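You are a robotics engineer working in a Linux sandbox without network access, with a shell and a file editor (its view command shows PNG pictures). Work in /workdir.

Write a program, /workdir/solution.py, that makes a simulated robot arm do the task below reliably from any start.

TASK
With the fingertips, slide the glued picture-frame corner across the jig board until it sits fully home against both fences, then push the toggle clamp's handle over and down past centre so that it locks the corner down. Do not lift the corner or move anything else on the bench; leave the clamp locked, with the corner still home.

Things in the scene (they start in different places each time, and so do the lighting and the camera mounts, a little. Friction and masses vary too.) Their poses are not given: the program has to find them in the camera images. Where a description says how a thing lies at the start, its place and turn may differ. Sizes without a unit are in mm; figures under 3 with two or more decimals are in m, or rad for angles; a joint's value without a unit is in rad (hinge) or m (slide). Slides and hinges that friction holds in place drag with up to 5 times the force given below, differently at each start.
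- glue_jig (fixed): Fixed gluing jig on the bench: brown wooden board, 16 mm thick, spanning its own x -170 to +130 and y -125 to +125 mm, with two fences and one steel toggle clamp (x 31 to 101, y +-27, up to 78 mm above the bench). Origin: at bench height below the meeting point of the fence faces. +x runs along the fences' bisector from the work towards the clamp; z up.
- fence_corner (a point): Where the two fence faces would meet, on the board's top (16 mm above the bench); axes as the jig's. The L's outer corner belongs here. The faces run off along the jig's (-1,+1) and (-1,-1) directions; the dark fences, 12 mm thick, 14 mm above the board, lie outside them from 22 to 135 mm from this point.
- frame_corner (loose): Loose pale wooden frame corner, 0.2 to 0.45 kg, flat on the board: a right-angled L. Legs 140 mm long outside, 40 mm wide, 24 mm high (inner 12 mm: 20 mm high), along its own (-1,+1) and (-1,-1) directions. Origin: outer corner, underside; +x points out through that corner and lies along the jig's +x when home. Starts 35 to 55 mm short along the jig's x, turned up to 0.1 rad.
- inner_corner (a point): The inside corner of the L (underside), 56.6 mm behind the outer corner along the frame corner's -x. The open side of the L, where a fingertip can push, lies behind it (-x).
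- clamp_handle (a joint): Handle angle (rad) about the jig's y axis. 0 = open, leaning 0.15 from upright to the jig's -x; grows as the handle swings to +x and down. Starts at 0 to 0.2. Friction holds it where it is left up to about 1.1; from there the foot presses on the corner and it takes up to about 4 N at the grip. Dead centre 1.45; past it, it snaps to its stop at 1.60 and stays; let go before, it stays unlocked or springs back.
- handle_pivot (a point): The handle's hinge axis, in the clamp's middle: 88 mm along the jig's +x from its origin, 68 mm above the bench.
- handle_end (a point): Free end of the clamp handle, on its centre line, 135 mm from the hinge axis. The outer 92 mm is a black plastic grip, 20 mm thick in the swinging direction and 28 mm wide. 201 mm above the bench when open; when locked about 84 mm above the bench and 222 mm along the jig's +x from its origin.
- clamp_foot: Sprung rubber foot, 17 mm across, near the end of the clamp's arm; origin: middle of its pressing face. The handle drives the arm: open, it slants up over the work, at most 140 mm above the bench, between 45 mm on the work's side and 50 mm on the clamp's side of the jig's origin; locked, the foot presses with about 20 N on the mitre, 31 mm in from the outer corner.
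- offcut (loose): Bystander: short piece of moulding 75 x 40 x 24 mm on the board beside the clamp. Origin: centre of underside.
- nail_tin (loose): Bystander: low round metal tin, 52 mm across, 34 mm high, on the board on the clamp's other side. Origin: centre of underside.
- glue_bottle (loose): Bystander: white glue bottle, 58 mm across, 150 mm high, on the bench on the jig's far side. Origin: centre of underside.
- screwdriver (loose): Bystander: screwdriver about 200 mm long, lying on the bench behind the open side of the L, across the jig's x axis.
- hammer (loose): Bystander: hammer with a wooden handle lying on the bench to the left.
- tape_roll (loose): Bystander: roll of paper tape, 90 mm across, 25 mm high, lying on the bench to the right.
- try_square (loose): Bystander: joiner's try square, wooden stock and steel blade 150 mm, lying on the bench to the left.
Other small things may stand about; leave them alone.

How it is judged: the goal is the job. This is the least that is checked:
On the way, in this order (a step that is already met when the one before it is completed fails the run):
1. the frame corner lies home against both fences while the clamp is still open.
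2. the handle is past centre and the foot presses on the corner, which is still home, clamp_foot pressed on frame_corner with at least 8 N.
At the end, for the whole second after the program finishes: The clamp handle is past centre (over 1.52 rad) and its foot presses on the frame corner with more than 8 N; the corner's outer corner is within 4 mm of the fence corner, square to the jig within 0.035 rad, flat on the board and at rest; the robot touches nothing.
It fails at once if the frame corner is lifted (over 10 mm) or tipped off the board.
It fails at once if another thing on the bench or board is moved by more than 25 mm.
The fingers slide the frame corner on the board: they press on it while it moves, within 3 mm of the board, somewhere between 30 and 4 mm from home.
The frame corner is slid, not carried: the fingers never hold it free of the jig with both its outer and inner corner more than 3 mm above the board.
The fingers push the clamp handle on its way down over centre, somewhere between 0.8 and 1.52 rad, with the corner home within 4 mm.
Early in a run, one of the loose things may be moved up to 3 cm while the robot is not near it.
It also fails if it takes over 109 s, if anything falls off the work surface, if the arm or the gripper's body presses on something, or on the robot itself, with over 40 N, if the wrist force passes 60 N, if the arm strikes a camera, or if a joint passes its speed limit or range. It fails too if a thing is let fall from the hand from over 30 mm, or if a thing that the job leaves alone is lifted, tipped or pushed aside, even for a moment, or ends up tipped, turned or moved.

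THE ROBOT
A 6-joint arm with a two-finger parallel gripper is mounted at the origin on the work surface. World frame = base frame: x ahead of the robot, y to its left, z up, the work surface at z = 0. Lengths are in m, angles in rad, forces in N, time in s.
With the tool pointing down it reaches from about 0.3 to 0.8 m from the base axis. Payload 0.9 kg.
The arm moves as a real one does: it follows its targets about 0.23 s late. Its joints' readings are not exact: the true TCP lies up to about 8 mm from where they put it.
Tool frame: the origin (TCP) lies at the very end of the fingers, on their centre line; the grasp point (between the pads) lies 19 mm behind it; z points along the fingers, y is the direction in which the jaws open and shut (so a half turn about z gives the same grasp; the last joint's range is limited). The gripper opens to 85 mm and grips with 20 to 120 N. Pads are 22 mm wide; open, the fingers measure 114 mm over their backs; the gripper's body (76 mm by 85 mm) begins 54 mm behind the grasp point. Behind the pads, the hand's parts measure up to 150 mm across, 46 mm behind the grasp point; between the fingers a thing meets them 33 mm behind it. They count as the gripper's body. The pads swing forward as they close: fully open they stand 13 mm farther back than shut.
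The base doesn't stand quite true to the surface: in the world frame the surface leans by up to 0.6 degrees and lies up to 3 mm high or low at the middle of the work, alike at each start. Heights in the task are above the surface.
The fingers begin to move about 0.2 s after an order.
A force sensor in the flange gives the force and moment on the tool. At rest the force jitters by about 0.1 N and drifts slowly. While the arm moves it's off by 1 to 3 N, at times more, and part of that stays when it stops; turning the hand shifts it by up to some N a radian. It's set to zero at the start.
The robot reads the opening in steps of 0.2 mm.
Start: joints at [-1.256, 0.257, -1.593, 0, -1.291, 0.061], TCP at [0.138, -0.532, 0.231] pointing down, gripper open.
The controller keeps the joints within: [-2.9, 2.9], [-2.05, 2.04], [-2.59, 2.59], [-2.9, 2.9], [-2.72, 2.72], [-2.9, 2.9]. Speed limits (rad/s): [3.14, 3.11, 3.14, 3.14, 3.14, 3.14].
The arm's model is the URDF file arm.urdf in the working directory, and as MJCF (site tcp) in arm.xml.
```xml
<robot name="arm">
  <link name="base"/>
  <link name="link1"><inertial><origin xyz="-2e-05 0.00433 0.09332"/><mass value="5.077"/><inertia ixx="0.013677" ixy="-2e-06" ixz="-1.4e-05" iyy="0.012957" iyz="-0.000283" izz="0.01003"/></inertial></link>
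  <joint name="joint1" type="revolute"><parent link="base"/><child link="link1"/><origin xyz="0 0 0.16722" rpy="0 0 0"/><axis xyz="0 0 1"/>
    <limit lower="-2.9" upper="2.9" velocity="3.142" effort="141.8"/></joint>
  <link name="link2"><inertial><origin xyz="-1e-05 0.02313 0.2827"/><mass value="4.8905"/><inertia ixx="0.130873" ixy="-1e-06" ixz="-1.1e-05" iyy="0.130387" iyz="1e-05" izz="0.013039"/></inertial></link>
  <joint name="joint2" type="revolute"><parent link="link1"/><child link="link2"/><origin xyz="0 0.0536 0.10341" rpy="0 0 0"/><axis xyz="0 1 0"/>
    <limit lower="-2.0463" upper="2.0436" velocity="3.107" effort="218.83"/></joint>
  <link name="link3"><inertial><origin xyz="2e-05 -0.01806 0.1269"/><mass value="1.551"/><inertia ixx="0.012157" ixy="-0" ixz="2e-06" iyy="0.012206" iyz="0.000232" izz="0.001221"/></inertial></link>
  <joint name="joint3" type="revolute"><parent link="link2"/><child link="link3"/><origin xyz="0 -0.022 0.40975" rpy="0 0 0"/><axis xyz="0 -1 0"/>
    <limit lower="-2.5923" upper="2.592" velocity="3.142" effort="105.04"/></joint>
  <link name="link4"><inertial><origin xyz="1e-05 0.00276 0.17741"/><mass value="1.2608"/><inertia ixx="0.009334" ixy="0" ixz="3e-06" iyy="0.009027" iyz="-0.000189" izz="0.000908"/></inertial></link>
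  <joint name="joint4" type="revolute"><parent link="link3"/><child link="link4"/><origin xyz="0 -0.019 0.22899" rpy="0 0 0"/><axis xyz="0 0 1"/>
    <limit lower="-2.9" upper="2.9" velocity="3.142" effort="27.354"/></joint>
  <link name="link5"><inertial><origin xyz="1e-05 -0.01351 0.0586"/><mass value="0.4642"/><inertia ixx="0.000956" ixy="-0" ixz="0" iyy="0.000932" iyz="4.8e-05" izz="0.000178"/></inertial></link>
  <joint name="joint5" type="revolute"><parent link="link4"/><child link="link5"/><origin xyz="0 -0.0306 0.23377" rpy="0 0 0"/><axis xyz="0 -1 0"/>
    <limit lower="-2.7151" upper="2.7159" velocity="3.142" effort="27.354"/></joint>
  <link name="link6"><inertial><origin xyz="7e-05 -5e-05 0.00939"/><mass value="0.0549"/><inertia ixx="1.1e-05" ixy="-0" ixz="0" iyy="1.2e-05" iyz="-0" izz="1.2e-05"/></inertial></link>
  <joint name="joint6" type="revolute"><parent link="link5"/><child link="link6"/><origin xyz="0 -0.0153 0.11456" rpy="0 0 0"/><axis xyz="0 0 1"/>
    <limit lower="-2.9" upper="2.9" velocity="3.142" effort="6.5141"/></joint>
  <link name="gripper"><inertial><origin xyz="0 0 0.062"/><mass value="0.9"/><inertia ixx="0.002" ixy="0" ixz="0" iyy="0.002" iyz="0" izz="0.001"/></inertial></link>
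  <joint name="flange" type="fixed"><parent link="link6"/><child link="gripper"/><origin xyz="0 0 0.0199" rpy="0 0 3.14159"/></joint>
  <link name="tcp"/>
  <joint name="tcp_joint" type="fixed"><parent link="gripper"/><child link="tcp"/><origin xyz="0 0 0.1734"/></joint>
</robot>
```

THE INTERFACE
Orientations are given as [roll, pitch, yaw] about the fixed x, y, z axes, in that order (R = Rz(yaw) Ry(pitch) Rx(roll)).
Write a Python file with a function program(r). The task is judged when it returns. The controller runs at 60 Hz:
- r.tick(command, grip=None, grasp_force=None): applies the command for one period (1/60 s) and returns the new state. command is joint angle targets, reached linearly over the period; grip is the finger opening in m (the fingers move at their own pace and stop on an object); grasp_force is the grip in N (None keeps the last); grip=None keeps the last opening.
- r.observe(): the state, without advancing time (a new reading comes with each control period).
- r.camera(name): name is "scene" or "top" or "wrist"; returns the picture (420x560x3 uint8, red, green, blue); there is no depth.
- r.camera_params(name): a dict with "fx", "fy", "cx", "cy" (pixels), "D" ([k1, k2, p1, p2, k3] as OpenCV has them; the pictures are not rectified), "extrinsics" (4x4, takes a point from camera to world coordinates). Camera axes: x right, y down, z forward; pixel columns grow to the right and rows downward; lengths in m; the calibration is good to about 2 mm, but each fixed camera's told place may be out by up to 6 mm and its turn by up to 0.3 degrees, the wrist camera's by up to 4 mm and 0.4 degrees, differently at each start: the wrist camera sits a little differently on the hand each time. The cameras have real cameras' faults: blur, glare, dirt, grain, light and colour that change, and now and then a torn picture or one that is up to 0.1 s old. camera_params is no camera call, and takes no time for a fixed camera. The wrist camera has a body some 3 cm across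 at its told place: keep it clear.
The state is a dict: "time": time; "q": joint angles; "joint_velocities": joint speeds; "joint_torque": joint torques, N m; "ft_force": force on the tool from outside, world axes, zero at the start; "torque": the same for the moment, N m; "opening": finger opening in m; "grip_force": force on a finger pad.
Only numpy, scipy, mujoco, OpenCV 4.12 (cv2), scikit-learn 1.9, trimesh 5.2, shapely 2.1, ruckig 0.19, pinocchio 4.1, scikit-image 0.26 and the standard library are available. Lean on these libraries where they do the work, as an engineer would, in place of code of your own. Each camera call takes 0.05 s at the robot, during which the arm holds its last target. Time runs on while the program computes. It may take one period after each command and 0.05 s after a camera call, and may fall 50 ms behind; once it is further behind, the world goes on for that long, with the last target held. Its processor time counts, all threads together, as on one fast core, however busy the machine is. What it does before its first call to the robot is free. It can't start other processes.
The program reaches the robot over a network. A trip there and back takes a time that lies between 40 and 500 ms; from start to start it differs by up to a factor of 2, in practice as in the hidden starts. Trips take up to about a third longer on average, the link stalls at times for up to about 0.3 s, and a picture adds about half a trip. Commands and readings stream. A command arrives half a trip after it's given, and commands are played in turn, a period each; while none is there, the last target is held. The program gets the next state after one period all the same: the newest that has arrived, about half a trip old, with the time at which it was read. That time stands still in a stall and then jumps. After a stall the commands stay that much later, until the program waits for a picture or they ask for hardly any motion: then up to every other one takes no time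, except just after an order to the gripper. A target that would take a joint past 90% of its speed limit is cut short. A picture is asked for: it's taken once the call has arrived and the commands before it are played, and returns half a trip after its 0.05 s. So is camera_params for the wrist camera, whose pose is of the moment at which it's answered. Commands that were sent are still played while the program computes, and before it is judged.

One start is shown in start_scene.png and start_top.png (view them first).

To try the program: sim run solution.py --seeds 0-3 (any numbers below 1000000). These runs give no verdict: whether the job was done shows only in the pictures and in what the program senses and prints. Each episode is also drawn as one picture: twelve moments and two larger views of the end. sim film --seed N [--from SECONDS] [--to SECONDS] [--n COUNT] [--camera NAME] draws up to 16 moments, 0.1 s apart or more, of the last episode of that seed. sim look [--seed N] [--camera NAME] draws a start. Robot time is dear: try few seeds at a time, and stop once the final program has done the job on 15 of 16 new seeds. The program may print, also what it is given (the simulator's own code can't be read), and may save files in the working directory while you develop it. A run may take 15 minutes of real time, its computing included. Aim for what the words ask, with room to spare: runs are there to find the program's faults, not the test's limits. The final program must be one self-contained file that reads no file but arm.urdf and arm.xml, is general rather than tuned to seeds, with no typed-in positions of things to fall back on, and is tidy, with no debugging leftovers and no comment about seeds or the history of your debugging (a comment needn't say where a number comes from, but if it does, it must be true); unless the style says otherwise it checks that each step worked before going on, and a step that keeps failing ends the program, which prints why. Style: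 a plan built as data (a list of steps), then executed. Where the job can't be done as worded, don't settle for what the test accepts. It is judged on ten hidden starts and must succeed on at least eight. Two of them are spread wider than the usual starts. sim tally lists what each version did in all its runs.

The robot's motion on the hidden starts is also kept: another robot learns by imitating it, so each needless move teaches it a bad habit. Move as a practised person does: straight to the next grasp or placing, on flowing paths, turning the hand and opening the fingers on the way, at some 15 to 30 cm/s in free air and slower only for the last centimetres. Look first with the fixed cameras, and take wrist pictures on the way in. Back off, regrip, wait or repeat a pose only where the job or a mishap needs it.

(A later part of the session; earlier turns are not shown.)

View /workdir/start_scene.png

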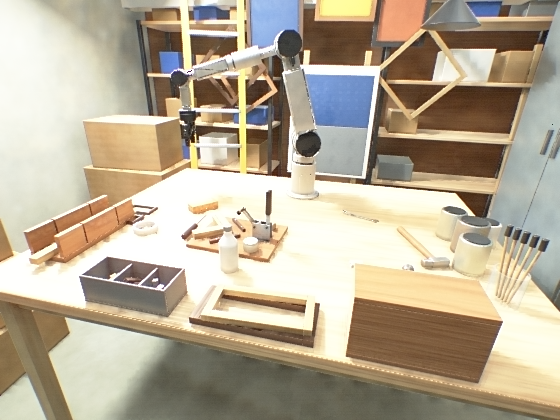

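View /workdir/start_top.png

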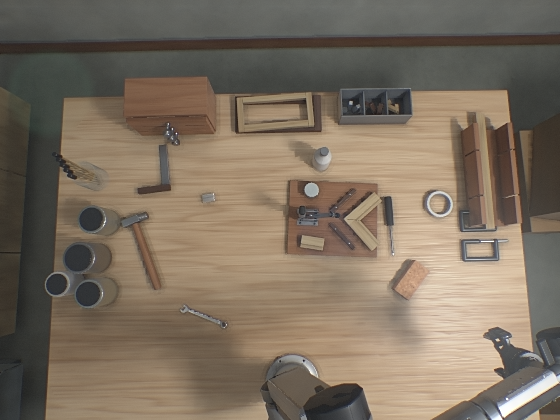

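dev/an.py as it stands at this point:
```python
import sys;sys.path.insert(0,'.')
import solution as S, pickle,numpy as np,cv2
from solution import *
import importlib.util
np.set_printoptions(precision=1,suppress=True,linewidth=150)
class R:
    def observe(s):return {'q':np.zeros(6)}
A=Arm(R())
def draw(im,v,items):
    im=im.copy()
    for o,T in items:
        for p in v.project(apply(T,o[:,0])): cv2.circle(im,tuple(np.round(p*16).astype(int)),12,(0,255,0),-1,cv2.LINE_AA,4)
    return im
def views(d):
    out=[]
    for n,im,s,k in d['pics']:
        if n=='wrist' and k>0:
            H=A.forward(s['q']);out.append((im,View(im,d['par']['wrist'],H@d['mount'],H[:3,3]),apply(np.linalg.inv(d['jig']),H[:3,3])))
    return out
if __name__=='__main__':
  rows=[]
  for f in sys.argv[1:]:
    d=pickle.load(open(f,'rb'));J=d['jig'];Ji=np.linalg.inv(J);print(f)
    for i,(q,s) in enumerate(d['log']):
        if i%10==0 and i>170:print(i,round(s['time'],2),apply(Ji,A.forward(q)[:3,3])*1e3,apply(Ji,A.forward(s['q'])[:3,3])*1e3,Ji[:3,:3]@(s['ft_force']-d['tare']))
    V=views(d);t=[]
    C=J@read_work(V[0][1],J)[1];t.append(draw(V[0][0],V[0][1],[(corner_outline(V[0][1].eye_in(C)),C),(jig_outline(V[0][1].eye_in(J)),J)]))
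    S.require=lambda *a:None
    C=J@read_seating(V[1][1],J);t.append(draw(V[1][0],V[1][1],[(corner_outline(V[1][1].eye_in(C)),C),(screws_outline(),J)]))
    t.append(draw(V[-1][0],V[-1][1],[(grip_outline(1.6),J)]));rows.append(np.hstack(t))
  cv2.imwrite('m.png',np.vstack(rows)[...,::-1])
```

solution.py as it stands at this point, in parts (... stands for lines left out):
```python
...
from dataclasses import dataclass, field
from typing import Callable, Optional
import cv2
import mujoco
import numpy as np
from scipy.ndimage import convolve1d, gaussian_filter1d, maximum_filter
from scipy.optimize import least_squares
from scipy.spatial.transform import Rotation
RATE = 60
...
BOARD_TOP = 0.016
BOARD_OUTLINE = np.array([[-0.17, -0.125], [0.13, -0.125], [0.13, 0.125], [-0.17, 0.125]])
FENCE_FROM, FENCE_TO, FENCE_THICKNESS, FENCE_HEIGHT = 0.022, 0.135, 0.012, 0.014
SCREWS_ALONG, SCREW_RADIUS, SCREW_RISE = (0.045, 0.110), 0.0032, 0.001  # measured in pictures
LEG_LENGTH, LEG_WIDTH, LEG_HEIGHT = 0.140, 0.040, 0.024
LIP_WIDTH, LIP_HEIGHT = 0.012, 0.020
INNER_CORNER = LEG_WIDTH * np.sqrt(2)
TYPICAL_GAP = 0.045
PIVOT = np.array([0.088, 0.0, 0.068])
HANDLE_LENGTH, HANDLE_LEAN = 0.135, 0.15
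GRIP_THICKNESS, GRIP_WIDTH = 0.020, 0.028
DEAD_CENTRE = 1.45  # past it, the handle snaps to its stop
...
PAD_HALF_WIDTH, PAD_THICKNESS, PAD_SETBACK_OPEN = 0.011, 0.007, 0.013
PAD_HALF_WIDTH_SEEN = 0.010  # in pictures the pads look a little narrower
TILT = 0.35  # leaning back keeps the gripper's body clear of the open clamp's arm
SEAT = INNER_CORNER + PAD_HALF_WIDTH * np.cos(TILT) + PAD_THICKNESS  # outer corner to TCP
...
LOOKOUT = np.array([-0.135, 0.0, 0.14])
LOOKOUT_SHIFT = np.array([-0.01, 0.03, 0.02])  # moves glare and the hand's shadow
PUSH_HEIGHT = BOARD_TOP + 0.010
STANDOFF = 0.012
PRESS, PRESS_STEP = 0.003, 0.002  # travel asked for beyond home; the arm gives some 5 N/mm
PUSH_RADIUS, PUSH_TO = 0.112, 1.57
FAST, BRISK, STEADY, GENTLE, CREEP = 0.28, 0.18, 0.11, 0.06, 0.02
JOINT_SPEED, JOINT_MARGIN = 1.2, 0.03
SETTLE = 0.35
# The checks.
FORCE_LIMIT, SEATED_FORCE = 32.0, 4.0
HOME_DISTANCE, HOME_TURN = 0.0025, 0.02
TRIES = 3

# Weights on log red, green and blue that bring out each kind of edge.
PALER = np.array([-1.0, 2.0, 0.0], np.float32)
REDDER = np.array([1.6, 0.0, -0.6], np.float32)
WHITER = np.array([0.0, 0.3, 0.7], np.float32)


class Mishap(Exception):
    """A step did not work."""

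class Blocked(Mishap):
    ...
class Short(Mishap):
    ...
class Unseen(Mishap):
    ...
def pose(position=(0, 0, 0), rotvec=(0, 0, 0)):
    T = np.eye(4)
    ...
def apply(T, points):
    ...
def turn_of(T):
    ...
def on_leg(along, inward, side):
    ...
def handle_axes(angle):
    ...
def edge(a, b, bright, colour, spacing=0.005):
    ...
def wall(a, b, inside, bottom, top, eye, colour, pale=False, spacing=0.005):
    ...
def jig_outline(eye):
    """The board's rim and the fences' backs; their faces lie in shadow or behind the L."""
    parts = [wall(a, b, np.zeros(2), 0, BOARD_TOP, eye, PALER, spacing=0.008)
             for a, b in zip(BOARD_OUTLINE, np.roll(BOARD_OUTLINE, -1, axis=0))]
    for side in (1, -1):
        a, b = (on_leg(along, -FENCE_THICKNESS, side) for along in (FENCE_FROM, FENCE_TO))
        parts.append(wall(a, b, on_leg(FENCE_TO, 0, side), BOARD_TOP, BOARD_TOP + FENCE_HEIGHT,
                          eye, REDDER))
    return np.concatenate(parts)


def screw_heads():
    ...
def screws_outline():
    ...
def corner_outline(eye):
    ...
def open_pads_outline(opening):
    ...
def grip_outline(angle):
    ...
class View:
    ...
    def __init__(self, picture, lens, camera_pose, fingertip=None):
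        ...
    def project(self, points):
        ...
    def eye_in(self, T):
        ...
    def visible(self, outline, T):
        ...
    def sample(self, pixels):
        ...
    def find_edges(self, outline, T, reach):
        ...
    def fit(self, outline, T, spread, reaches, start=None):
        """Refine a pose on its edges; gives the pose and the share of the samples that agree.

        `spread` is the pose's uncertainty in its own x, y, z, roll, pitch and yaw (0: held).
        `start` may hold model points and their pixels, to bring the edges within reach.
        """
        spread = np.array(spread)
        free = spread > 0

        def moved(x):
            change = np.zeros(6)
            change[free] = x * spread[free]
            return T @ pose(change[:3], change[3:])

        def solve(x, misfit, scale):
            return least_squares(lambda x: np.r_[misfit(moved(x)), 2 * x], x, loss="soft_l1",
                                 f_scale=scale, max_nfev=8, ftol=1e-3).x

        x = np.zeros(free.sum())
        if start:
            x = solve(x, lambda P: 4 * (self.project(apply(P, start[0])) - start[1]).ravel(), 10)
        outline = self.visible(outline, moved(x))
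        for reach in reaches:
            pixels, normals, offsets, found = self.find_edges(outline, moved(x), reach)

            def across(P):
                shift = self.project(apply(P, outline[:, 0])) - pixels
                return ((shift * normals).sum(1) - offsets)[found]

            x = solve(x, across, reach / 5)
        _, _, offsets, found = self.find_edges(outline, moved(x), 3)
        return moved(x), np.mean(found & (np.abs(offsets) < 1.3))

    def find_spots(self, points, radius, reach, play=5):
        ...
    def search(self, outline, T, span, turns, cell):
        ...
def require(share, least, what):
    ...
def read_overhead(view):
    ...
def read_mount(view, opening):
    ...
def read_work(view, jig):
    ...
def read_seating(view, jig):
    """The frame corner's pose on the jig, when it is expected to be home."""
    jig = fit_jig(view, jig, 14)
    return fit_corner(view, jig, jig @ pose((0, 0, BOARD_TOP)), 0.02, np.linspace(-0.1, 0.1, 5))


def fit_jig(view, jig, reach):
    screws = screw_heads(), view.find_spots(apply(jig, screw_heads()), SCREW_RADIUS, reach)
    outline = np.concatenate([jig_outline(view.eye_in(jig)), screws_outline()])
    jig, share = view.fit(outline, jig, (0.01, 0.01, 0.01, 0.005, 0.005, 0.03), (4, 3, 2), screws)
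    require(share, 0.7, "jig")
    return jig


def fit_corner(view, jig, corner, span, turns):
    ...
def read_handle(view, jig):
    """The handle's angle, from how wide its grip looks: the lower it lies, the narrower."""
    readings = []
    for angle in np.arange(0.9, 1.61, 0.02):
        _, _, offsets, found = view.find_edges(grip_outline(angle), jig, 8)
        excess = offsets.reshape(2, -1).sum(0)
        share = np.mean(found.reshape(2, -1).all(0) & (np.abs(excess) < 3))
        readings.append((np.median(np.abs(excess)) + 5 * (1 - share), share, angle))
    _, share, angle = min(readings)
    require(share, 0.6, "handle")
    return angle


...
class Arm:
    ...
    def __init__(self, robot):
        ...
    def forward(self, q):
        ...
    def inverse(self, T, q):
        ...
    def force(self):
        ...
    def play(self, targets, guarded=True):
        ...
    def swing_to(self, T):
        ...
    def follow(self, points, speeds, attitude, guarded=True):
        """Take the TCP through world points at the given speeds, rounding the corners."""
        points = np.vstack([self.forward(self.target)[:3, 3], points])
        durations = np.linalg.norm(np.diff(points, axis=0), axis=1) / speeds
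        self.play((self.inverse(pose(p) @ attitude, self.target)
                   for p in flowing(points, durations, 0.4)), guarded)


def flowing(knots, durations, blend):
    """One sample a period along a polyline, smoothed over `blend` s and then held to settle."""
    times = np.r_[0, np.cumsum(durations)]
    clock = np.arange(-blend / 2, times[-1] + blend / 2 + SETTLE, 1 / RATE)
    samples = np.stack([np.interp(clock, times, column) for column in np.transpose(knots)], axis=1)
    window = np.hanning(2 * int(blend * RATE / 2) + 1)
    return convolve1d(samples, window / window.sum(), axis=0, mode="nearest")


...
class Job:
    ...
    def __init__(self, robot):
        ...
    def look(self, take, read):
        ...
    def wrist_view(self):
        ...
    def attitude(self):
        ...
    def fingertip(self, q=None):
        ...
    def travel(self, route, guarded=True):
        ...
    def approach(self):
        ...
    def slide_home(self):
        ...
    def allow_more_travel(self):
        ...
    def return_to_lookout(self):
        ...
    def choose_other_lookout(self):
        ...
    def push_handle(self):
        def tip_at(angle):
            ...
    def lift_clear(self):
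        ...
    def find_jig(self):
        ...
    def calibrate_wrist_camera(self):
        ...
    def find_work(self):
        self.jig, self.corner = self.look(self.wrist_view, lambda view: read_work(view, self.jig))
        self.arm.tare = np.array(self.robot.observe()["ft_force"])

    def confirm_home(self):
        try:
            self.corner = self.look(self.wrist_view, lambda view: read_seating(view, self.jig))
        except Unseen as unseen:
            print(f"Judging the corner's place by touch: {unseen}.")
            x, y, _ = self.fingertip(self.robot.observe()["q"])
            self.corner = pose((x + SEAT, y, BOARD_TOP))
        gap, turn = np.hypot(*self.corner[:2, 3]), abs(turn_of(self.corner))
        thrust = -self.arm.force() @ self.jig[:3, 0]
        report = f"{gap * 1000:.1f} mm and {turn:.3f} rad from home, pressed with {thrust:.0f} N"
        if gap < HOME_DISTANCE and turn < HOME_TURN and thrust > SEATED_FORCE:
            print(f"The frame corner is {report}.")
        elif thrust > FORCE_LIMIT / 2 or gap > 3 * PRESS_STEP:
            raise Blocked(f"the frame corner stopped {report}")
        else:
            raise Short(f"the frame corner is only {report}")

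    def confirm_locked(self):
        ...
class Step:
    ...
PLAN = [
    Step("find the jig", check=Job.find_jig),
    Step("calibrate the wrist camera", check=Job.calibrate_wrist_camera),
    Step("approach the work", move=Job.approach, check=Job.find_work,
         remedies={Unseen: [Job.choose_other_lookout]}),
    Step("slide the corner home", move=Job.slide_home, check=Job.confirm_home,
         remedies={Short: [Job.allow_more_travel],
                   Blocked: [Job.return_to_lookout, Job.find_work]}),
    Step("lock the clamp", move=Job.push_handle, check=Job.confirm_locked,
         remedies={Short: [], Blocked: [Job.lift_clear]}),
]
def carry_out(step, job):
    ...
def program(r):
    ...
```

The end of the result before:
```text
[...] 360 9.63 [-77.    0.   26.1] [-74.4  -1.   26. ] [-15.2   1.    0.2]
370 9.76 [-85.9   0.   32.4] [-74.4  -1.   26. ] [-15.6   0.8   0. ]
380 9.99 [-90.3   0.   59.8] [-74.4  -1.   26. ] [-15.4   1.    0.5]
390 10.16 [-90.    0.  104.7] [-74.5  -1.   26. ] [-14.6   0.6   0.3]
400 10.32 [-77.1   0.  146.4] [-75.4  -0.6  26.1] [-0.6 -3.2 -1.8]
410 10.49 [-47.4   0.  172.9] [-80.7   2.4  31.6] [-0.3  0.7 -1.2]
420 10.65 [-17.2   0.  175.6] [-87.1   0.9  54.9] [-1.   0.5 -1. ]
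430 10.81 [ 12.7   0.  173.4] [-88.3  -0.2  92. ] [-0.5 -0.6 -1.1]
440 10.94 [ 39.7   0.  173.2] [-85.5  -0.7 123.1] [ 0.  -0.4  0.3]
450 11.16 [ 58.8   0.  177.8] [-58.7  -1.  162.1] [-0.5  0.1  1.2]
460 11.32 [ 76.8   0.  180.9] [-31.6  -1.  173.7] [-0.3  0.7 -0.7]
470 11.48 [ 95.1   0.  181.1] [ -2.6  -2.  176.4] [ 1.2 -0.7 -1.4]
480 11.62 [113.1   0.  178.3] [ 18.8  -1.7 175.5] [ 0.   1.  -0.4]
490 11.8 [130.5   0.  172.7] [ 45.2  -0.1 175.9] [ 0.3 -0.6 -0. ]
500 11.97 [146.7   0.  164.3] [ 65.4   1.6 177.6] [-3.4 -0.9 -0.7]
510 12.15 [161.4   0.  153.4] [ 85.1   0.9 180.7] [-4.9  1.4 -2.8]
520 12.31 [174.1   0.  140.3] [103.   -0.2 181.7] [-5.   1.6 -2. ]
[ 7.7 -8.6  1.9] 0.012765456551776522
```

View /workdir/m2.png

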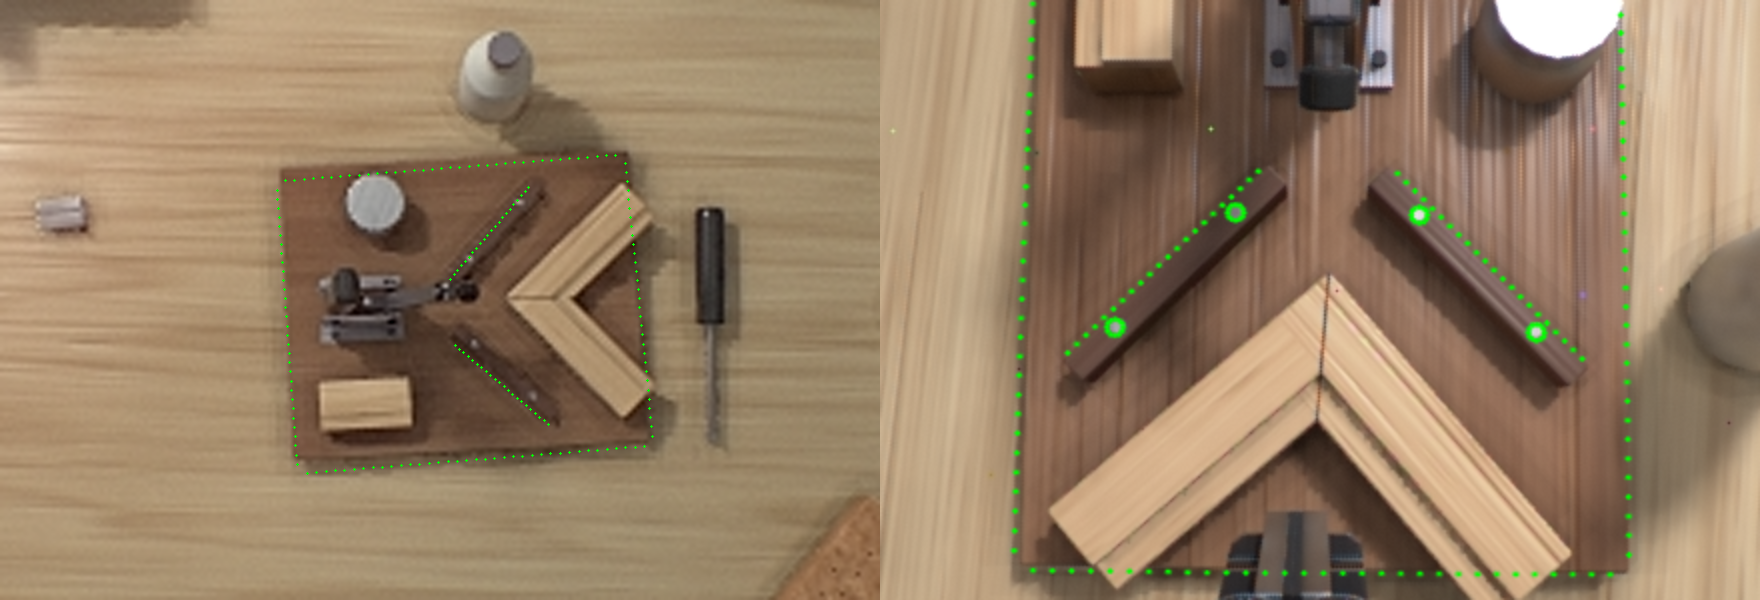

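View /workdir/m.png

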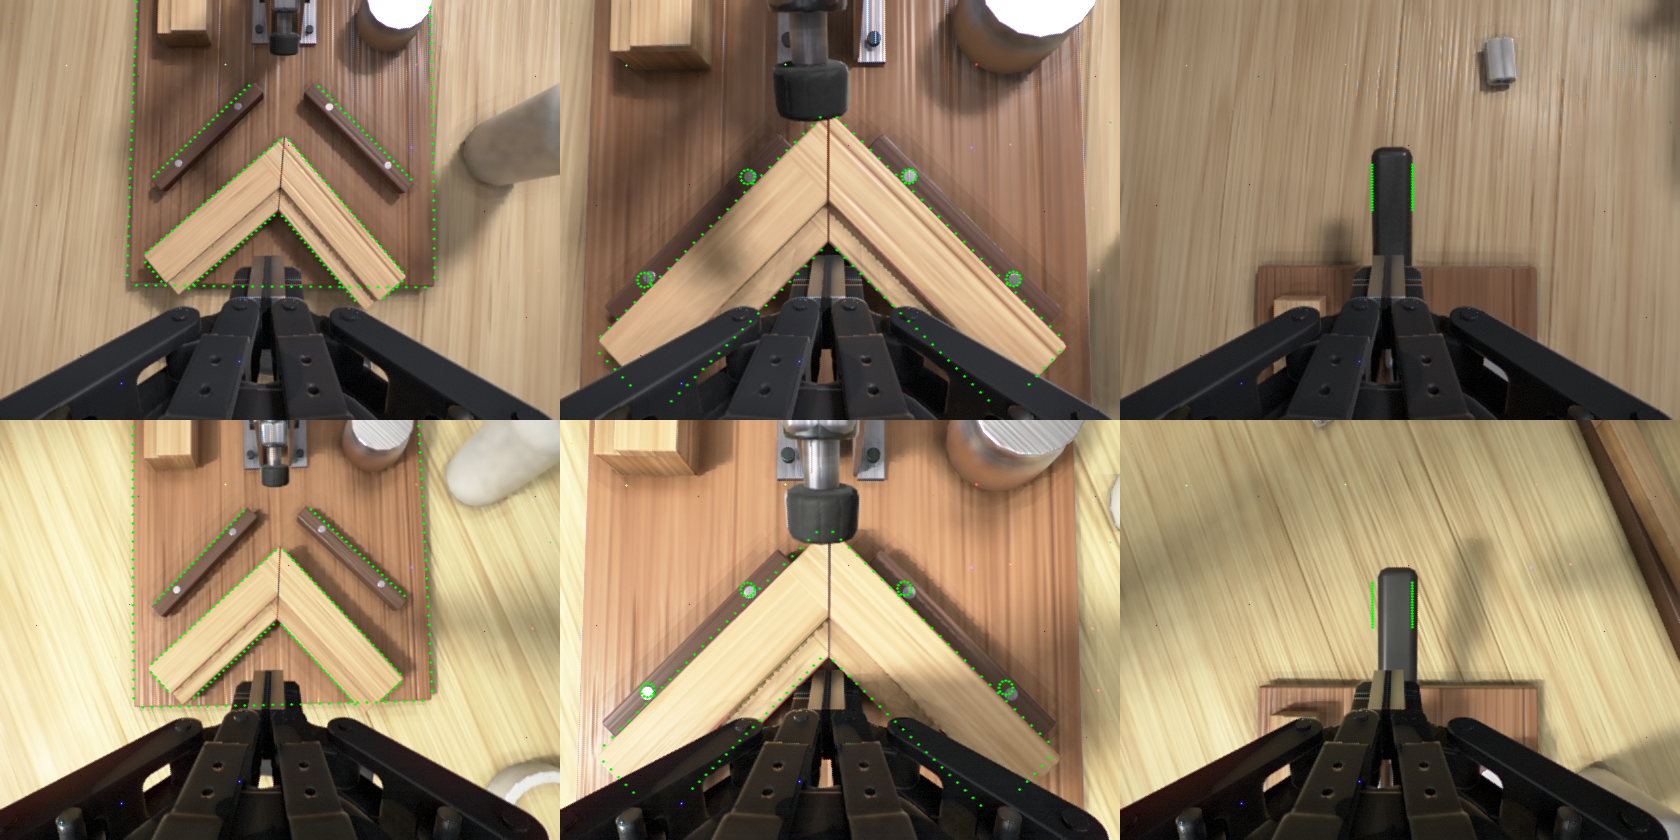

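```bash
cd /workdir; cat > dev/t9.py <<'E'
import sys;sys.path.insert(0,'dev')
from an import *
import glob
sh=[];S.require=lambda s,l,w:sh.append(s)
np.set_printoptions(precision=2)
D=[pickle.load(open(f,'rb')) for f in sorted(glob.glob('data/run*'))]
for w in [(-1,2,0),(-2,2.6,0),(-3,3.3,0),(-2.5,3.3,-.5)]:
    S.PALER=np.array(w,np.float32);print(w)
    for d in D:
        sh.clear();J=d['jig'];p=d['par']['top'];J0=read_overhead(View(d['pics'][0][1],p,p['extrinsics']))
        V=views(d);J1,C=read_work(V[0][1],J0);J2=fit_jig(V[1][1],J1,14);C2=read_seating(V[1][1],J1)
        print(np.array(sh),(np.linalg.inv(J1)@J0)[:3,3]*1e3,(np.linalg.inv(J1)@J2)[:3,3]*1e3,round(turn_of(J2)-turn_of(J1),4),C2[:2,3]*1e3)
d=pickle.load(open('data/run_534_121.pkl','rb'));J=d['jig'];V=views(d)[0]
a=cv2.resize(V[0][:320,80:480],None,fx=4,fy=4,interpolation=cv2.INTER_CUBIC);v=V[1]
for q in v.project(apply(J,np.r_[jig_outline(v.eye_in(J)),screws_outline()][:,0])):cv2.circle(a,tuple(((q-[80,0]+.5)*4).astype(int)),2,(0,255,0),-1)
cv2.imwrite('m.png',a[...,::-1])
E
python dev/t9.py
```

View /workdir/m.png

```text
(-1, 2, 0)
[0.75 0.96 0.83 0.89 0.89 0.92] [-0.55 -4.    0.96] [-0.16 -1.24 -0.31] -0.0018 [-0.24  0.38]
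[0.98 0.83 0.84 0.81 0.81 0.95] [-5.23  4.23  1.91] [-1.89 -2.03  1.33] -0.0101 [-0.34  0.13]
[0.53 0.73 0.79 0.84 0.84 0.98] [-7.77  8.47 -2.01] [-0.15 -1.16 -2.51] -0.0067 [ 0.07 -0.44]
[0.87 1.   0.82 0.88 0.88 0.93] [-0.86 -5.01  0.5 ] [-0.57 -0.34  0.4 ] -0.0018 [-0.18 -0.02]
[0.87 0.91 1.   0.88 0.88 1.  ] [6.9  3.5  0.01] [-0.62 -0.12  0.04] -0.003 [-0.18 -0.16]
(-2, 2.6, 0)
[0.84 0.98 0.84 0.89 0.89 0.92] [-1.07 -4.12  1.05] [-0.22 -1.25 -0.24] -0.0017 [-0.29  0.47]
[0.99 0.85 0.84 0.81 0.81 0.93] [-5.63  4.3   2.01] [-1.85 -2.05  1.41] -0.0099 [-0.36  0.2 ]
[0.71 0.73 0.87 0.84 0.84 0.98] [-6.97  0.78 -1.53] [-0.35 -1.09 -2.2 ] -0.0061 [ 0.06 -0.47]
[0.87 1.   0.84 0.87 0.87 0.93] [-1.28 -5.06  0.55] [-0.59 -0.34  0.45] -0.0018 [-0.2  -0.05]
[0.88 0.93 1.   0.88 0.88 1.  ] [6.44 3.36 0.12] [-0.67 -0.13  0.13] -0.003 [-0.19 -0.1 ]
(-3, 3.3, 0)
[0.93 0.98 0.84 0.89 0.89 0.92] [-1.31 -3.99  1.15] [-0.25 -1.29 -0.15] -0.0019 [-0.33  0.56]
[0.99 0.86 0.83 0.82 0.82 0.95] [-6.03  4.42  2.11] [-1.86 -2.07  1.49] -0.0097 [-0.42  0.21]
[0.77 0.77 0.98 0.83 0.83 0.98] [-7.79  1.58 -0.25] [-0.8  -1.   -0.97] -0.0071 [ 0.01 -0.5 ]
[0.93 1.   0.85 0.86 0.86 0.48] [-1.77 -5.15  0.63] [-0.64 -0.34  0.51] -0.0017 [12.97 -2.09]
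[0.91 0.93 1.   0.88 0.88 1.  ] [6.11 3.25 0.2 ] [-0.72 -0.14  0.22] -0.0028 [-0.22 -0.06]
(-2.5, 3.3, -0.5)
[0.92 0.98 0.84 0.89 0.89 0.92] [-1.23 -3.9   1.09] [-0.23 -1.27 -0.17] -0.0017 [-0.29  0.54]
[0.99 0.86 0.83 0.82 0.82 0.93] [-6.1   4.41  2.12] [-1.87 -2.09  1.55] -0.0098 [-0.37  0.15]
[0.75 0.77 0.96 0.84 0.84 0.98] [-7.44  1.46 -0.77] [-0.64 -1.01 -1.4 ] -0.0067 [ 0.   -0.47]
[0.93 1.   0.85 0.88 0.88 0.91] [-1.67 -5.17  0.55] [-0.64 -0.35  0.48] -0.0018 [-0.29 -0.08]
[0.91 0.93 1.   0.88 0.88 0.98] [6.15 3.25 0.16] [-0.69 -0.15  0.23] -0.0029 [-0.23 -0.04]
```

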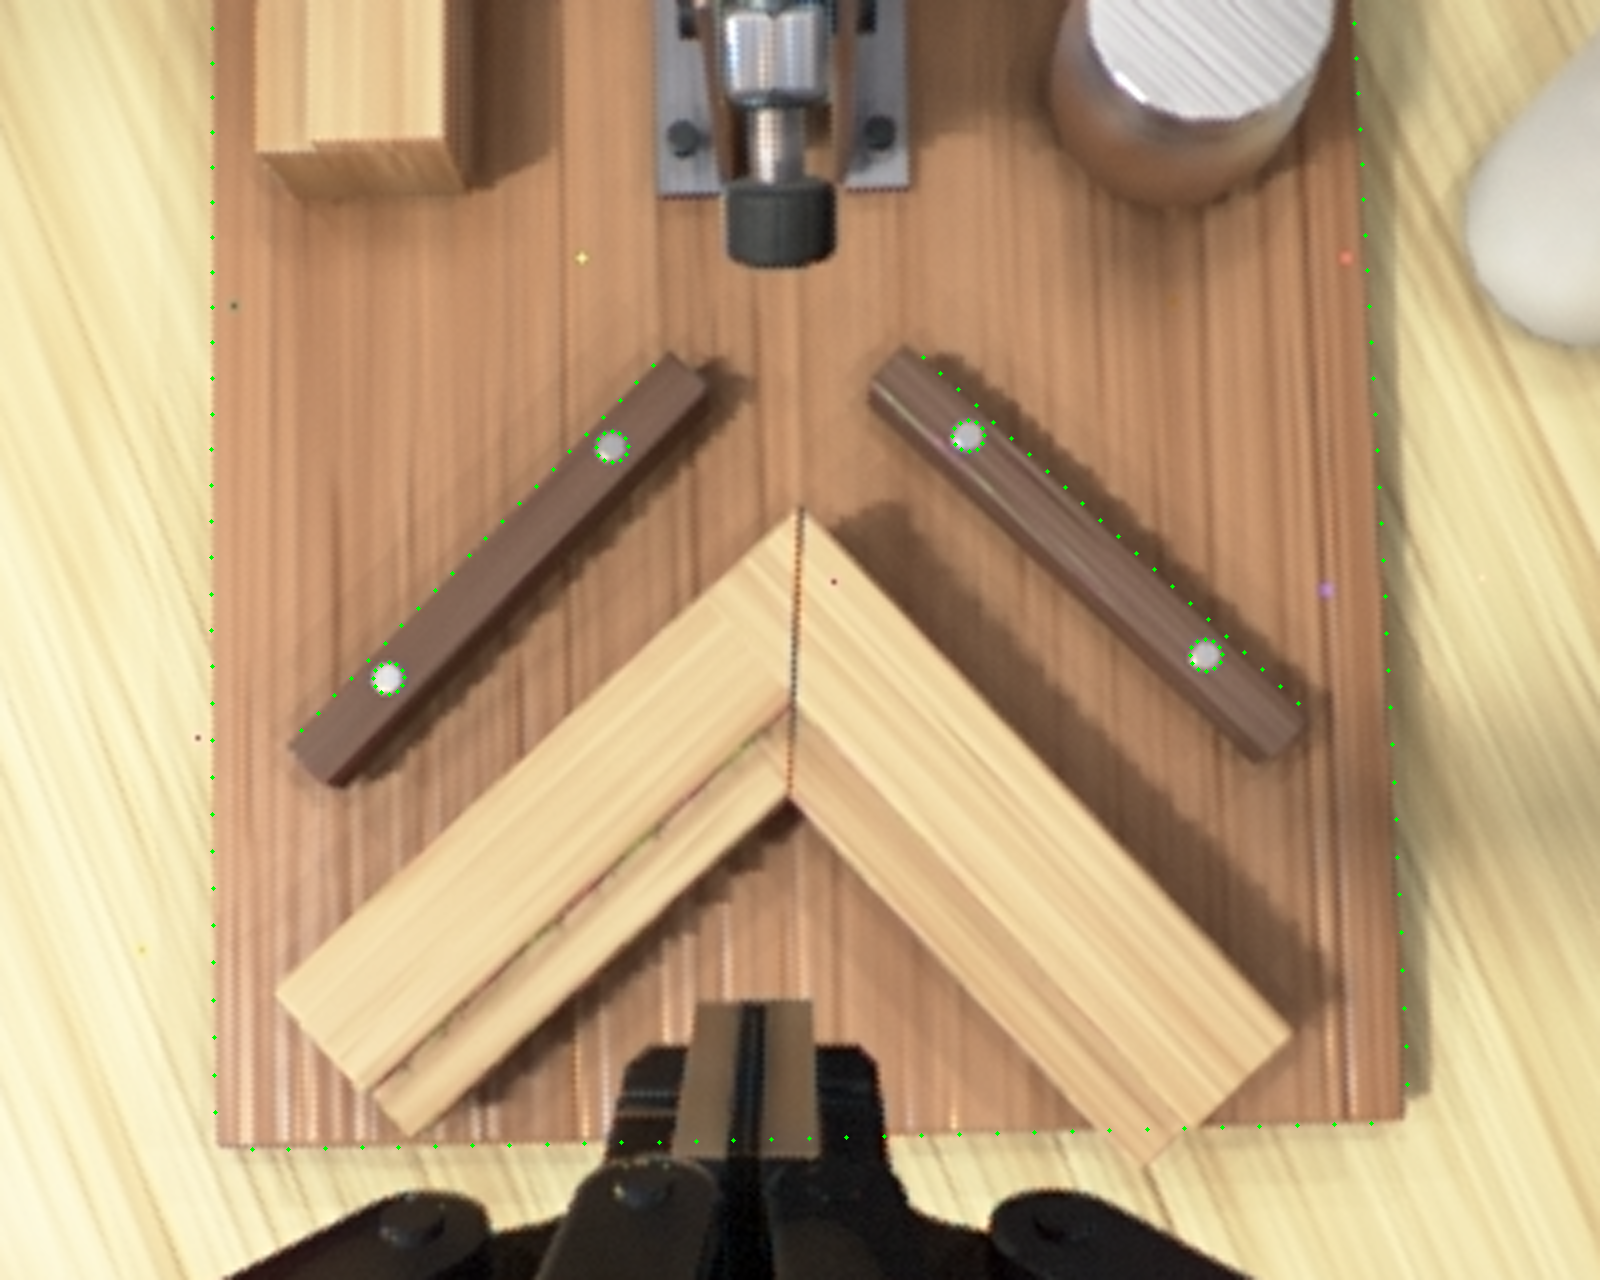

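```bash
cd /workdir; python - <<'E'
s=open('solution.py').read()
def rep(a,b):
    global s
    assert s.count(a)==1,a
    s=s.replace(a,b)
rep("REDDER = np","YELLOWER = np.array([-2.5, 3.3, -0.5], np.float32)\nREDDER = np")
rep("eye, PALER, spacing=0.008","eye, YELLOWER, spacing=0.008")
rep('require(share, 0.7, "jig")','require(share, 0.62, "jig")')
rep('''"""The frame corner's pose on the jig, when it is expected to be home."""''','''"""The same two poses from close by, when the frame corner is expected to be home."""''')
rep("    return fit_corner(view, jig, jig @ pose((0, 0, BOARD_TOP)), 0.02, np.linspace(-0.1, 0.1, 5))","    corner = jig @ pose((0, 0, BOARD_TOP))\n    return jig, fit_corner(view, jig, corner, 0.02, np.linspace(-0.1, 0.1, 5))")
rep("            self.corner = self.look(self.wrist_view, lambda view: read_seating(view, self.jig))","            self.jig, self.corner = self.look(self.wrist_view,\n                                              lambda view: read_seating(view, self.jig))")
rep("grip_outline(angle), jig, 8)","grip_outline(angle), jig, 10)")
a=s.index("        points = np.vstack([self.forward");b=s.index("def flowing")
s=s[:a]+'''        start = self.forward(self.target)
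        points = np.vstack([start[:3, 3], points])
        durations = np.linalg.norm(np.diff(points, axis=0), axis=1) / speeds
        askew = Rotation.from_matrix(start[:3, :3] @ attitude[:3, :3].T).as_rotvec()
        fading = np.clip(1 - np.r_[0, np.cumsum(durations)] / 0.6, 0, 1)
        knots = np.c_[points, np.outer(fading, askew)]
        self.play((self.inverse(pose(k[:3], k[3:]) @ attitude, self.target)
                   for k in flowing(knots, durations, 0.4)), guarded)


'''+s[b:]
open('solution.py','w').write(s)
E
sed -i 's/C=J@read_seating(V\[1\]\[1\],J)/C=J@read_seating(V[1][1],J)[1]/' dev/an.py
cat > dev/t10.py <<'E'
import sys;sys.path.insert(0,'dev')
from an import *
import glob,collections
rng=np.random.default_rng(0)
def spoil(im,k):
    f=im.astype(np.float32)
    if k=='blur':f=cv2.GaussianBlur(f,(0,0),1.8)
    if k=='noise':f=f*.6+rng.normal(0,9,f.shape)
    if k=='bright':f=f*1.4
    if k=='glare':
        y,x=np.indices(f.shape[:2]);f=f+130*np.exp(-((x-rng.uniform(150,400))**2+(y-rng.uniform(80,250))**2)/2/70**2)[...,None]
    if k=='dirt':
        y,x=np.indices(f.shape[:2])
        for _ in range(4):f=f*(1-.75*np.exp(-((x-rng.uniform(150,400))**2+(y-rng.uniform(80,250))**2)/2/14**2))[...,None]
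    if k=='tear':
        r=rng.integers(80,280);f[r:]=np.roll(f[r:],rng.choice([-1,1])*rng.integers(3,16),1)
    return np.clip(f,0,255).astype(np.uint8)
res=collections.defaultdict(list)
for f in sorted(glob.glob('data/run*'))[:12]:
    d=pickle.load(open(f,'rb'));J=d['jig'];V=views(d);J1,C1=read_work(V[0][1],J)
    def mk(i,k):
        v=V[i][1];w=View(spoil(V[i][0],k),v.lens,np.linalg.inv(v.from_world));w.tip=v.tip;return w
    for k in ('none','far','blur','noise','bright','glare','dirt','tear'):
        for _ in range(4):
            off=pose(rng.uniform(-1,1,3)*[.016,.016,.008]*(3 if k=='far' else 1),(0,0,rng.uniform(-.04,.04)))
            try:
                J2,C=read_work(mk(0,k),J1@off);res['work',k].append(max(np.abs((np.linalg.inv(J1)@J2)[:3,3]).max(),np.abs(C-C1)[:2,3].max())*1e3)
            except Unseen:res['work',k].append(np.nan)
            try:res['seat',k].append(np.hypot(*read_seating(mk(1,k),J1)[1][:2,3])*1e3)
            except Unseen:res['seat',k].append(np.nan)
        try:res['hand',k].append((1.6-read_handle(mk(-1,k),J))*100)
        except Unseen:res['hand',k].append(np.nan)
for k in sorted(res):
    a=np.array(res[k]);print(k,'unseen',np.isnan(a).sum(),'/',len(a),'worst',np.sort(a[~np.isnan(a)])[-4:])
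E
python dev/t10.py
```

```text
('hand', 'blur') unseen 0 / 5 worst [-0. -0. -0.  2.]
('hand', 'bright') unseen 0 / 5 worst [-0. -0. -0. -0.]
('hand', 'dirt') unseen 0 / 5 worst [-0. -0. -0.  2.]
('hand', 'far') unseen 0 / 5 worst [-0. -0. -0.  2.]
('hand', 'glare') unseen 0 / 5 worst [-0. -0. -0. -0.]
('hand', 'noise') unseen 0 / 5 worst [-0. -0.  2.  2.]
('hand', 'none') unseen 0 / 5 worst [-0. -0. -0.  2.]
('hand', 'tear') unseen 2 / 5 worst [-0. -0. -0.]
('seat', 'blur') unseen 0 / 20 worst [0.7 0.7 0.7 0.7]
('seat', 'bright') unseen 4 / 20 worst [0.6 0.6 0.6 0.6]
('seat', 'dirt') unseen 0 / 20 worst [0.5 0.5 0.5 0.5]
('seat', 'far') unseen 0 / 20 worst [0.5 0.5 0.5 0.5]
('seat', 'glare') unseen 0 / 20 worst [0.5 0.5 0.5 0.5]
('seat', 'noise') unseen 0 / 20 worst [0.5 0.5 0.5 0.6]
('seat', 'none') unseen 0 / 20 worst [0.5 0.5 0.5 0.5]
('seat', 'tear') unseen 11 / 20 worst [0.5 0.6 0.6 0.6]
('work', 'blur') unseen 0 / 20 worst [0.3 0.3 0.4 0.4]
('work', 'bright') unseen 0 / 20 worst [0.7 0.7 0.7 0.7]
('work', 'dirt') unseen 0 / 20 worst [0.1 0.1 0.1 0.1]
('work', 'far') unseen 13 / 20 worst [0.  0.  0.1 4.5]
('work', 'glare') unseen 0 / 20 worst [0.2 0.2 0.4 0.5]
('work', 'noise') unseen 0 / 20 worst [0.4 0.4 0.7 0.9]
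('work', 'none') unseen 0 / 20 worst [0.  0.  0.1 0.1]
('work', 'tear') unseen 8 / 20 worst [ 6.6  8.3  9.2 11. ]
```

```bash
cd /workdir; cat > dev/t11.py <<'E'
import glob,pickle,cv2,numpy as np
from scipy.ndimage import median_filter
ims=[(f,cv2.imread(f)[...,::-1]) for f in glob.glob('data/*.png')]
for f in glob.glob('data/run*')+glob.glob('data/ex1*'):
    d=pickle.load(open(f,'rb'))
    for i,p in enumerate(d['pics']): ims.append((f+str(i),p[1] if 'run' in f else p[0]))
out=[]
for n,im in ims:
    g=cv2.blur(im[...,1].astype(np.float32),(3,1));e=np.abs(np.diff(g,axis=0)).mean(1)
    r=e/median_filter(e,9);out.append((r.max(),r.argmax(),n,im))
out.sort(key=lambda x:-x[0]);print(len(out),[(round(float(o[0]),2),int(o[1]),o[2]) for o in out[:10]])
cv2.imwrite('m.png',np.vstack([np.hstack([o[3] for o in out[i:i+3]]) for i in (0,3)])[...,::-1])
E
python dev/t11.py
```

View /workdir/m.png

```text
112 [(6.5, 49, 'data/top_28.png'), (5.48, 53, 'data/top_21.png'), (5.45, 65, 'data/run_540_121.pkl3'), (4.63, 123, 'data/ex1_504.pkl7'), (3.98, 72, 'data/top_18.png'), (3.88, 84, 'data/run_534_121.pkl0'), (3.54, 96, 'data/run_500_114.pkl0'), (3.21, 270, 'data/run_500_114.pkl5'), (3.19, 95, 'data/top_30.png'), (3.06, 76, 'data/top_26.png')]
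```

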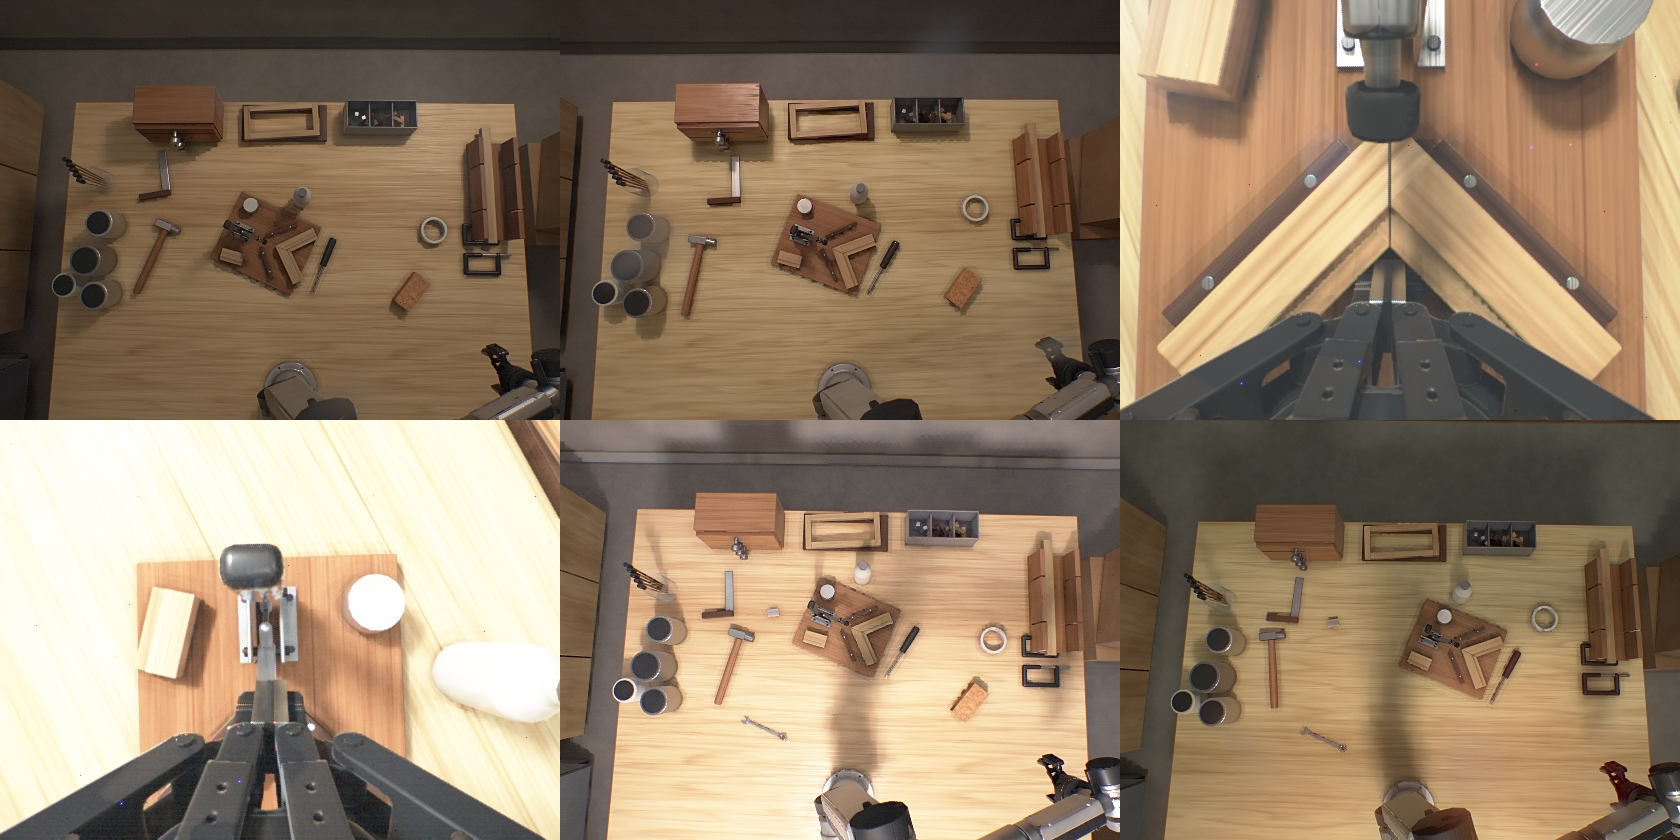

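```bash
cd /workdir; python - <<'E'
s=open('solution.py').read()
def rep(a,b):
    global s
    assert s.count(a)==1,a
    s=s.replace(a,b)
rep("""        _, _, offsets, found = self.find_edges(outline, moved(x), 3)
        return moved(x), np.mean(found & (np.abs(offsets) < 1.3))
""","""        return moved(x), self.agreement(outline, moved(x))

    def agreement(self, outline, T):
        _, _, offsets, found = self.find_edges(outline, T, 3)
        return np.mean(found & (np.abs(offsets) < 1.3))
""")
rep('''    require(share, 0.62, "jig")
''','''    require(share, 0.62, "jig")
    require(view.agreement(screws_outline(), jig), 0.6, "fence screws")
''')
open('solution.py','w').write(s)
E
python dev/t10.py | grep -v hand
cat > dev/t12.py <<'E'
import sys;sys.path.insert(0,'.')
from solution import *
import itertools,time
np.set_printoptions(precision=2,suppress=True)
class R:
    def __init__(s):s.q=np.array([-1.256,0.257,-1.593,0,-1.291,0.061]);s.L=[s.q]
    def observe(s):return {'q':s.q,'ft_force':np.zeros(3)}
    def tick(s,q,grip):s.q=q;s.L.append(q);return s.observe()
    def camera_params(s,n):return {'extrinsics':np.eye(4)}
o=[]
for x,y,a in itertools.product((.38,.52,.68),(-.28,0,.2),(.9,1.57,2.25)):
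    r=R();j=Job(r);j.jig=pose((x,y,0),(0,0,a));j.corner=pose((-.06,.02,.016),(0,0,.1));j.arm.tare=0
    try:t=time.process_time();j.approach();n=len(r.L);j.slide_home();j.push_handle()
    except Mishap as m:print(x,y,a,m);continue
    L=np.array(r.L);P=apply(np.linalg.inv(j.jig),[j.arm.forward(q)[:3,3] for q in L])
    db=np.hypot(P[:n,0]-np.clip(P[:n,0],-.12,.05),P[:n,1]+.17)
    print(x,y,a,'qd',np.abs(np.diff(L,axis=0)).max().round(4)*60,'qmax',np.abs(L).max(0),'v',(np.linalg.norm(np.diff(P,axis=0),axis=1).max()*60).round(2),'minz',P[:n,2].min().round(3),'bottle',db.min().round(3),P[db.argmin(),2].round(3))
E
python dev/t12.py
```

```text
('seat', 'blur') unseen 8 / 20 worst [0.7 0.7 0.7 0.7]
('seat', 'bright') unseen 4 / 20 worst [0.6 0.6 0.6 0.6]
('seat', 'dirt') unseen 0 / 20 worst [0.5 0.5 0.5 0.5]
('seat', 'far') unseen 0 / 20 worst [0.5 0.5 0.5 0.5]
('seat', 'glare') unseen 0 / 20 worst [0.5 0.5 0.5 0.5]
('seat', 'noise') unseen 0 / 20 worst [0.5 0.5 0.5 0.6]
('seat', 'none') unseen 0 / 20 worst [0.5 0.5 0.5 0.5]
('seat', 'tear') unseen 15 / 20 worst [0.3 0.4 0.5 0.6]
('work', 'blur') unseen 0 / 20 worst [0.3 0.3 0.4 0.4]
('work', 'bright') unseen 0 / 20 worst [0.7 0.7 0.7 0.7]
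('work', 'dirt') unseen 0 / 20 worst [0.1 0.1 0.1 0.1]
('work', 'far') unseen 13 / 20 worst [0.  0.  0.1 4.5]
('work', 'glare') unseen 0 / 20 worst [0.2 0.2 0.4 0.5]
('work', 'noise') unseen 0 / 20 worst [0.4 0.4 0.7 0.9]
('work', 'none') unseen 0 / 20 worst [0.  0.  0.1 0.1]
('work', 'tear') unseen 8 / 20 worst [ 6.6  8.3  9.2 11. ]
0.38 -0.28 0.9 qd 1.2 qmax [1.26 0.46 1.9  0.43 1.29 2.21] v 0.28 minz 0.14 bottle 0.171 0.14
0.38 -0.28 1.57 qd 1.2 qmax [1.26 0.7  2.06 0.36 1.46 2.58] v 0.28 minz 0.14 bottle 0.171 0.14
0.38 -0.28 2.25 the arm cannot reach [ 0.47 -0.39  0.14]
0.38 0 0.9 qd 1.008 qmax [1.26 0.27 2.43 0.54 1.29 1.91] v 0.3 minz 0.14 bottle 0.136 0.164
0.38 0 1.57 qd 1.2 qmax [1.26 0.33 2.14 0.44 1.29 2.33] v 0.28 minz 0.14 bottle 0.171 0.14
0.38 0 2.25 qd 1.2 qmax [1.26 0.55 2.29 0.37 1.4  2.67] v 0.28 minz 0.14 bottle 0.171 0.14
0.38 0.2 0.9 the arm cannot reach [0.29 0.09 0.08]
0.38 0.2 1.57 qd 0.726 qmax [1.26 0.27 2.22 0.51 1.29 1.98] v 0.31 minz 0.14 bottle 0.164 0.145
0.38 0.2 2.25 qd 0.834 qmax [1.26 0.48 2.06 0.43 1.3  2.38] v 0.29 minz 0.14 bottle 0.171 0.14
0.52 -0.28 0.9 qd 1.2 qmax [1.26 0.59 1.64 0.42 1.29 2.  ] v 0.28 minz 0.14 bottle 0.171 0.14
0.52 -0.28 1.57 qd 1.2 qmax [1.26 0.9  1.7  0.37 1.55 2.41] v 0.28 minz 0.14 bottle 0.171 0.14
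0.52 -0.28 2.25 qd 1.2 qmax [1.26 1.16 1.85 0.18 1.82 2.84] v 0.28 minz 0.14 bottle 0.171 0.14
0.52 0 0.9 qd 0.7979999999999999 qmax [1.26 0.48 2.14 0.52 1.29 1.7 ] v 0.3 minz 0.14 bottle 0.153 0.151
0.52 0 1.57 qd 1.026 qmax [1.26 0.55 1.77 0.42 1.29 2.18] v 0.28 minz 0.14 bottle 0.171 0.14
0.52 0 2.25 qd 1.068 qmax [1.26 0.81 1.95 0.35 1.53 2.57] v 0.29 minz 0.14 bottle 0.171 0.14
0.52 0.2 0.9 qd 0.636 qmax [1.26 0.6  2.26 0.5  1.29 1.2 ] v 0.3 minz 0.14 bottle 0.116 0.155
0.52 0.2 1.57 qd 0.6599999999999999 qmax [1.26 0.51 1.85 0.46 1.29 1.9 ] v 0.29 minz 0.14 bottle 0.17 0.141
0.52 0.2 2.25 qd 0.75 qmax [1.26 0.75 1.75 0.4  1.43 2.33] v 0.29 minz 0.14 bottle 0.171 0.14
0.68 -0.28 0.9 qd 0.972 qmax [1.26 0.91 1.59 0.39 1.31 1.78] v 0.29 minz 0.14 bottle 0.171 0.14
0.68 -0.28 1.57 qd 0.99 qmax [1.26 1.31 1.59 0.35 1.91 2.21] v 0.28 minz 0.14 bottle 0.171 0.14
0.68 -0.28 2.25 the arm cannot reach [ 0.77 -0.39  0.14]
0.68 0 0.9 qd 0.606 qmax [1.26 0.84 1.74 0.46 1.29 1.51] v 0.28 minz 0.14 bottle 0.164 0.145
0.68 0 1.57 qd 0.7799999999999999 qmax [1.26 0.85 1.59 0.38 1.41 2.03] v 0.3 minz 0.14 bottle 0.171 0.14
0.68 0 2.25 qd 0.804 qmax [1.26 1.29 1.59 0.32 1.92 2.45] v 0.3 minz 0.14 bottle 0.171 0.14
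0.68 0.2 0.9 qd 0.546 qmax [1.26 0.96 1.84 0.43 1.29 1.14] v 0.28 minz 0.14 bottle 0.14 0.147
0.68 0.2 1.57 qd 0.5579999999999999 qmax [1.26 0.84 1.59 0.4  1.29 1.8 ] v 0.3 minz 0.14 bottle 0.171 0.14
0.68 0.2 2.25 qd 0.624 qmax [1.26 1.18 1.59 0.36 1.76 2.24] v 0.3 minz 0.14 bottle 0.171 0.14
```

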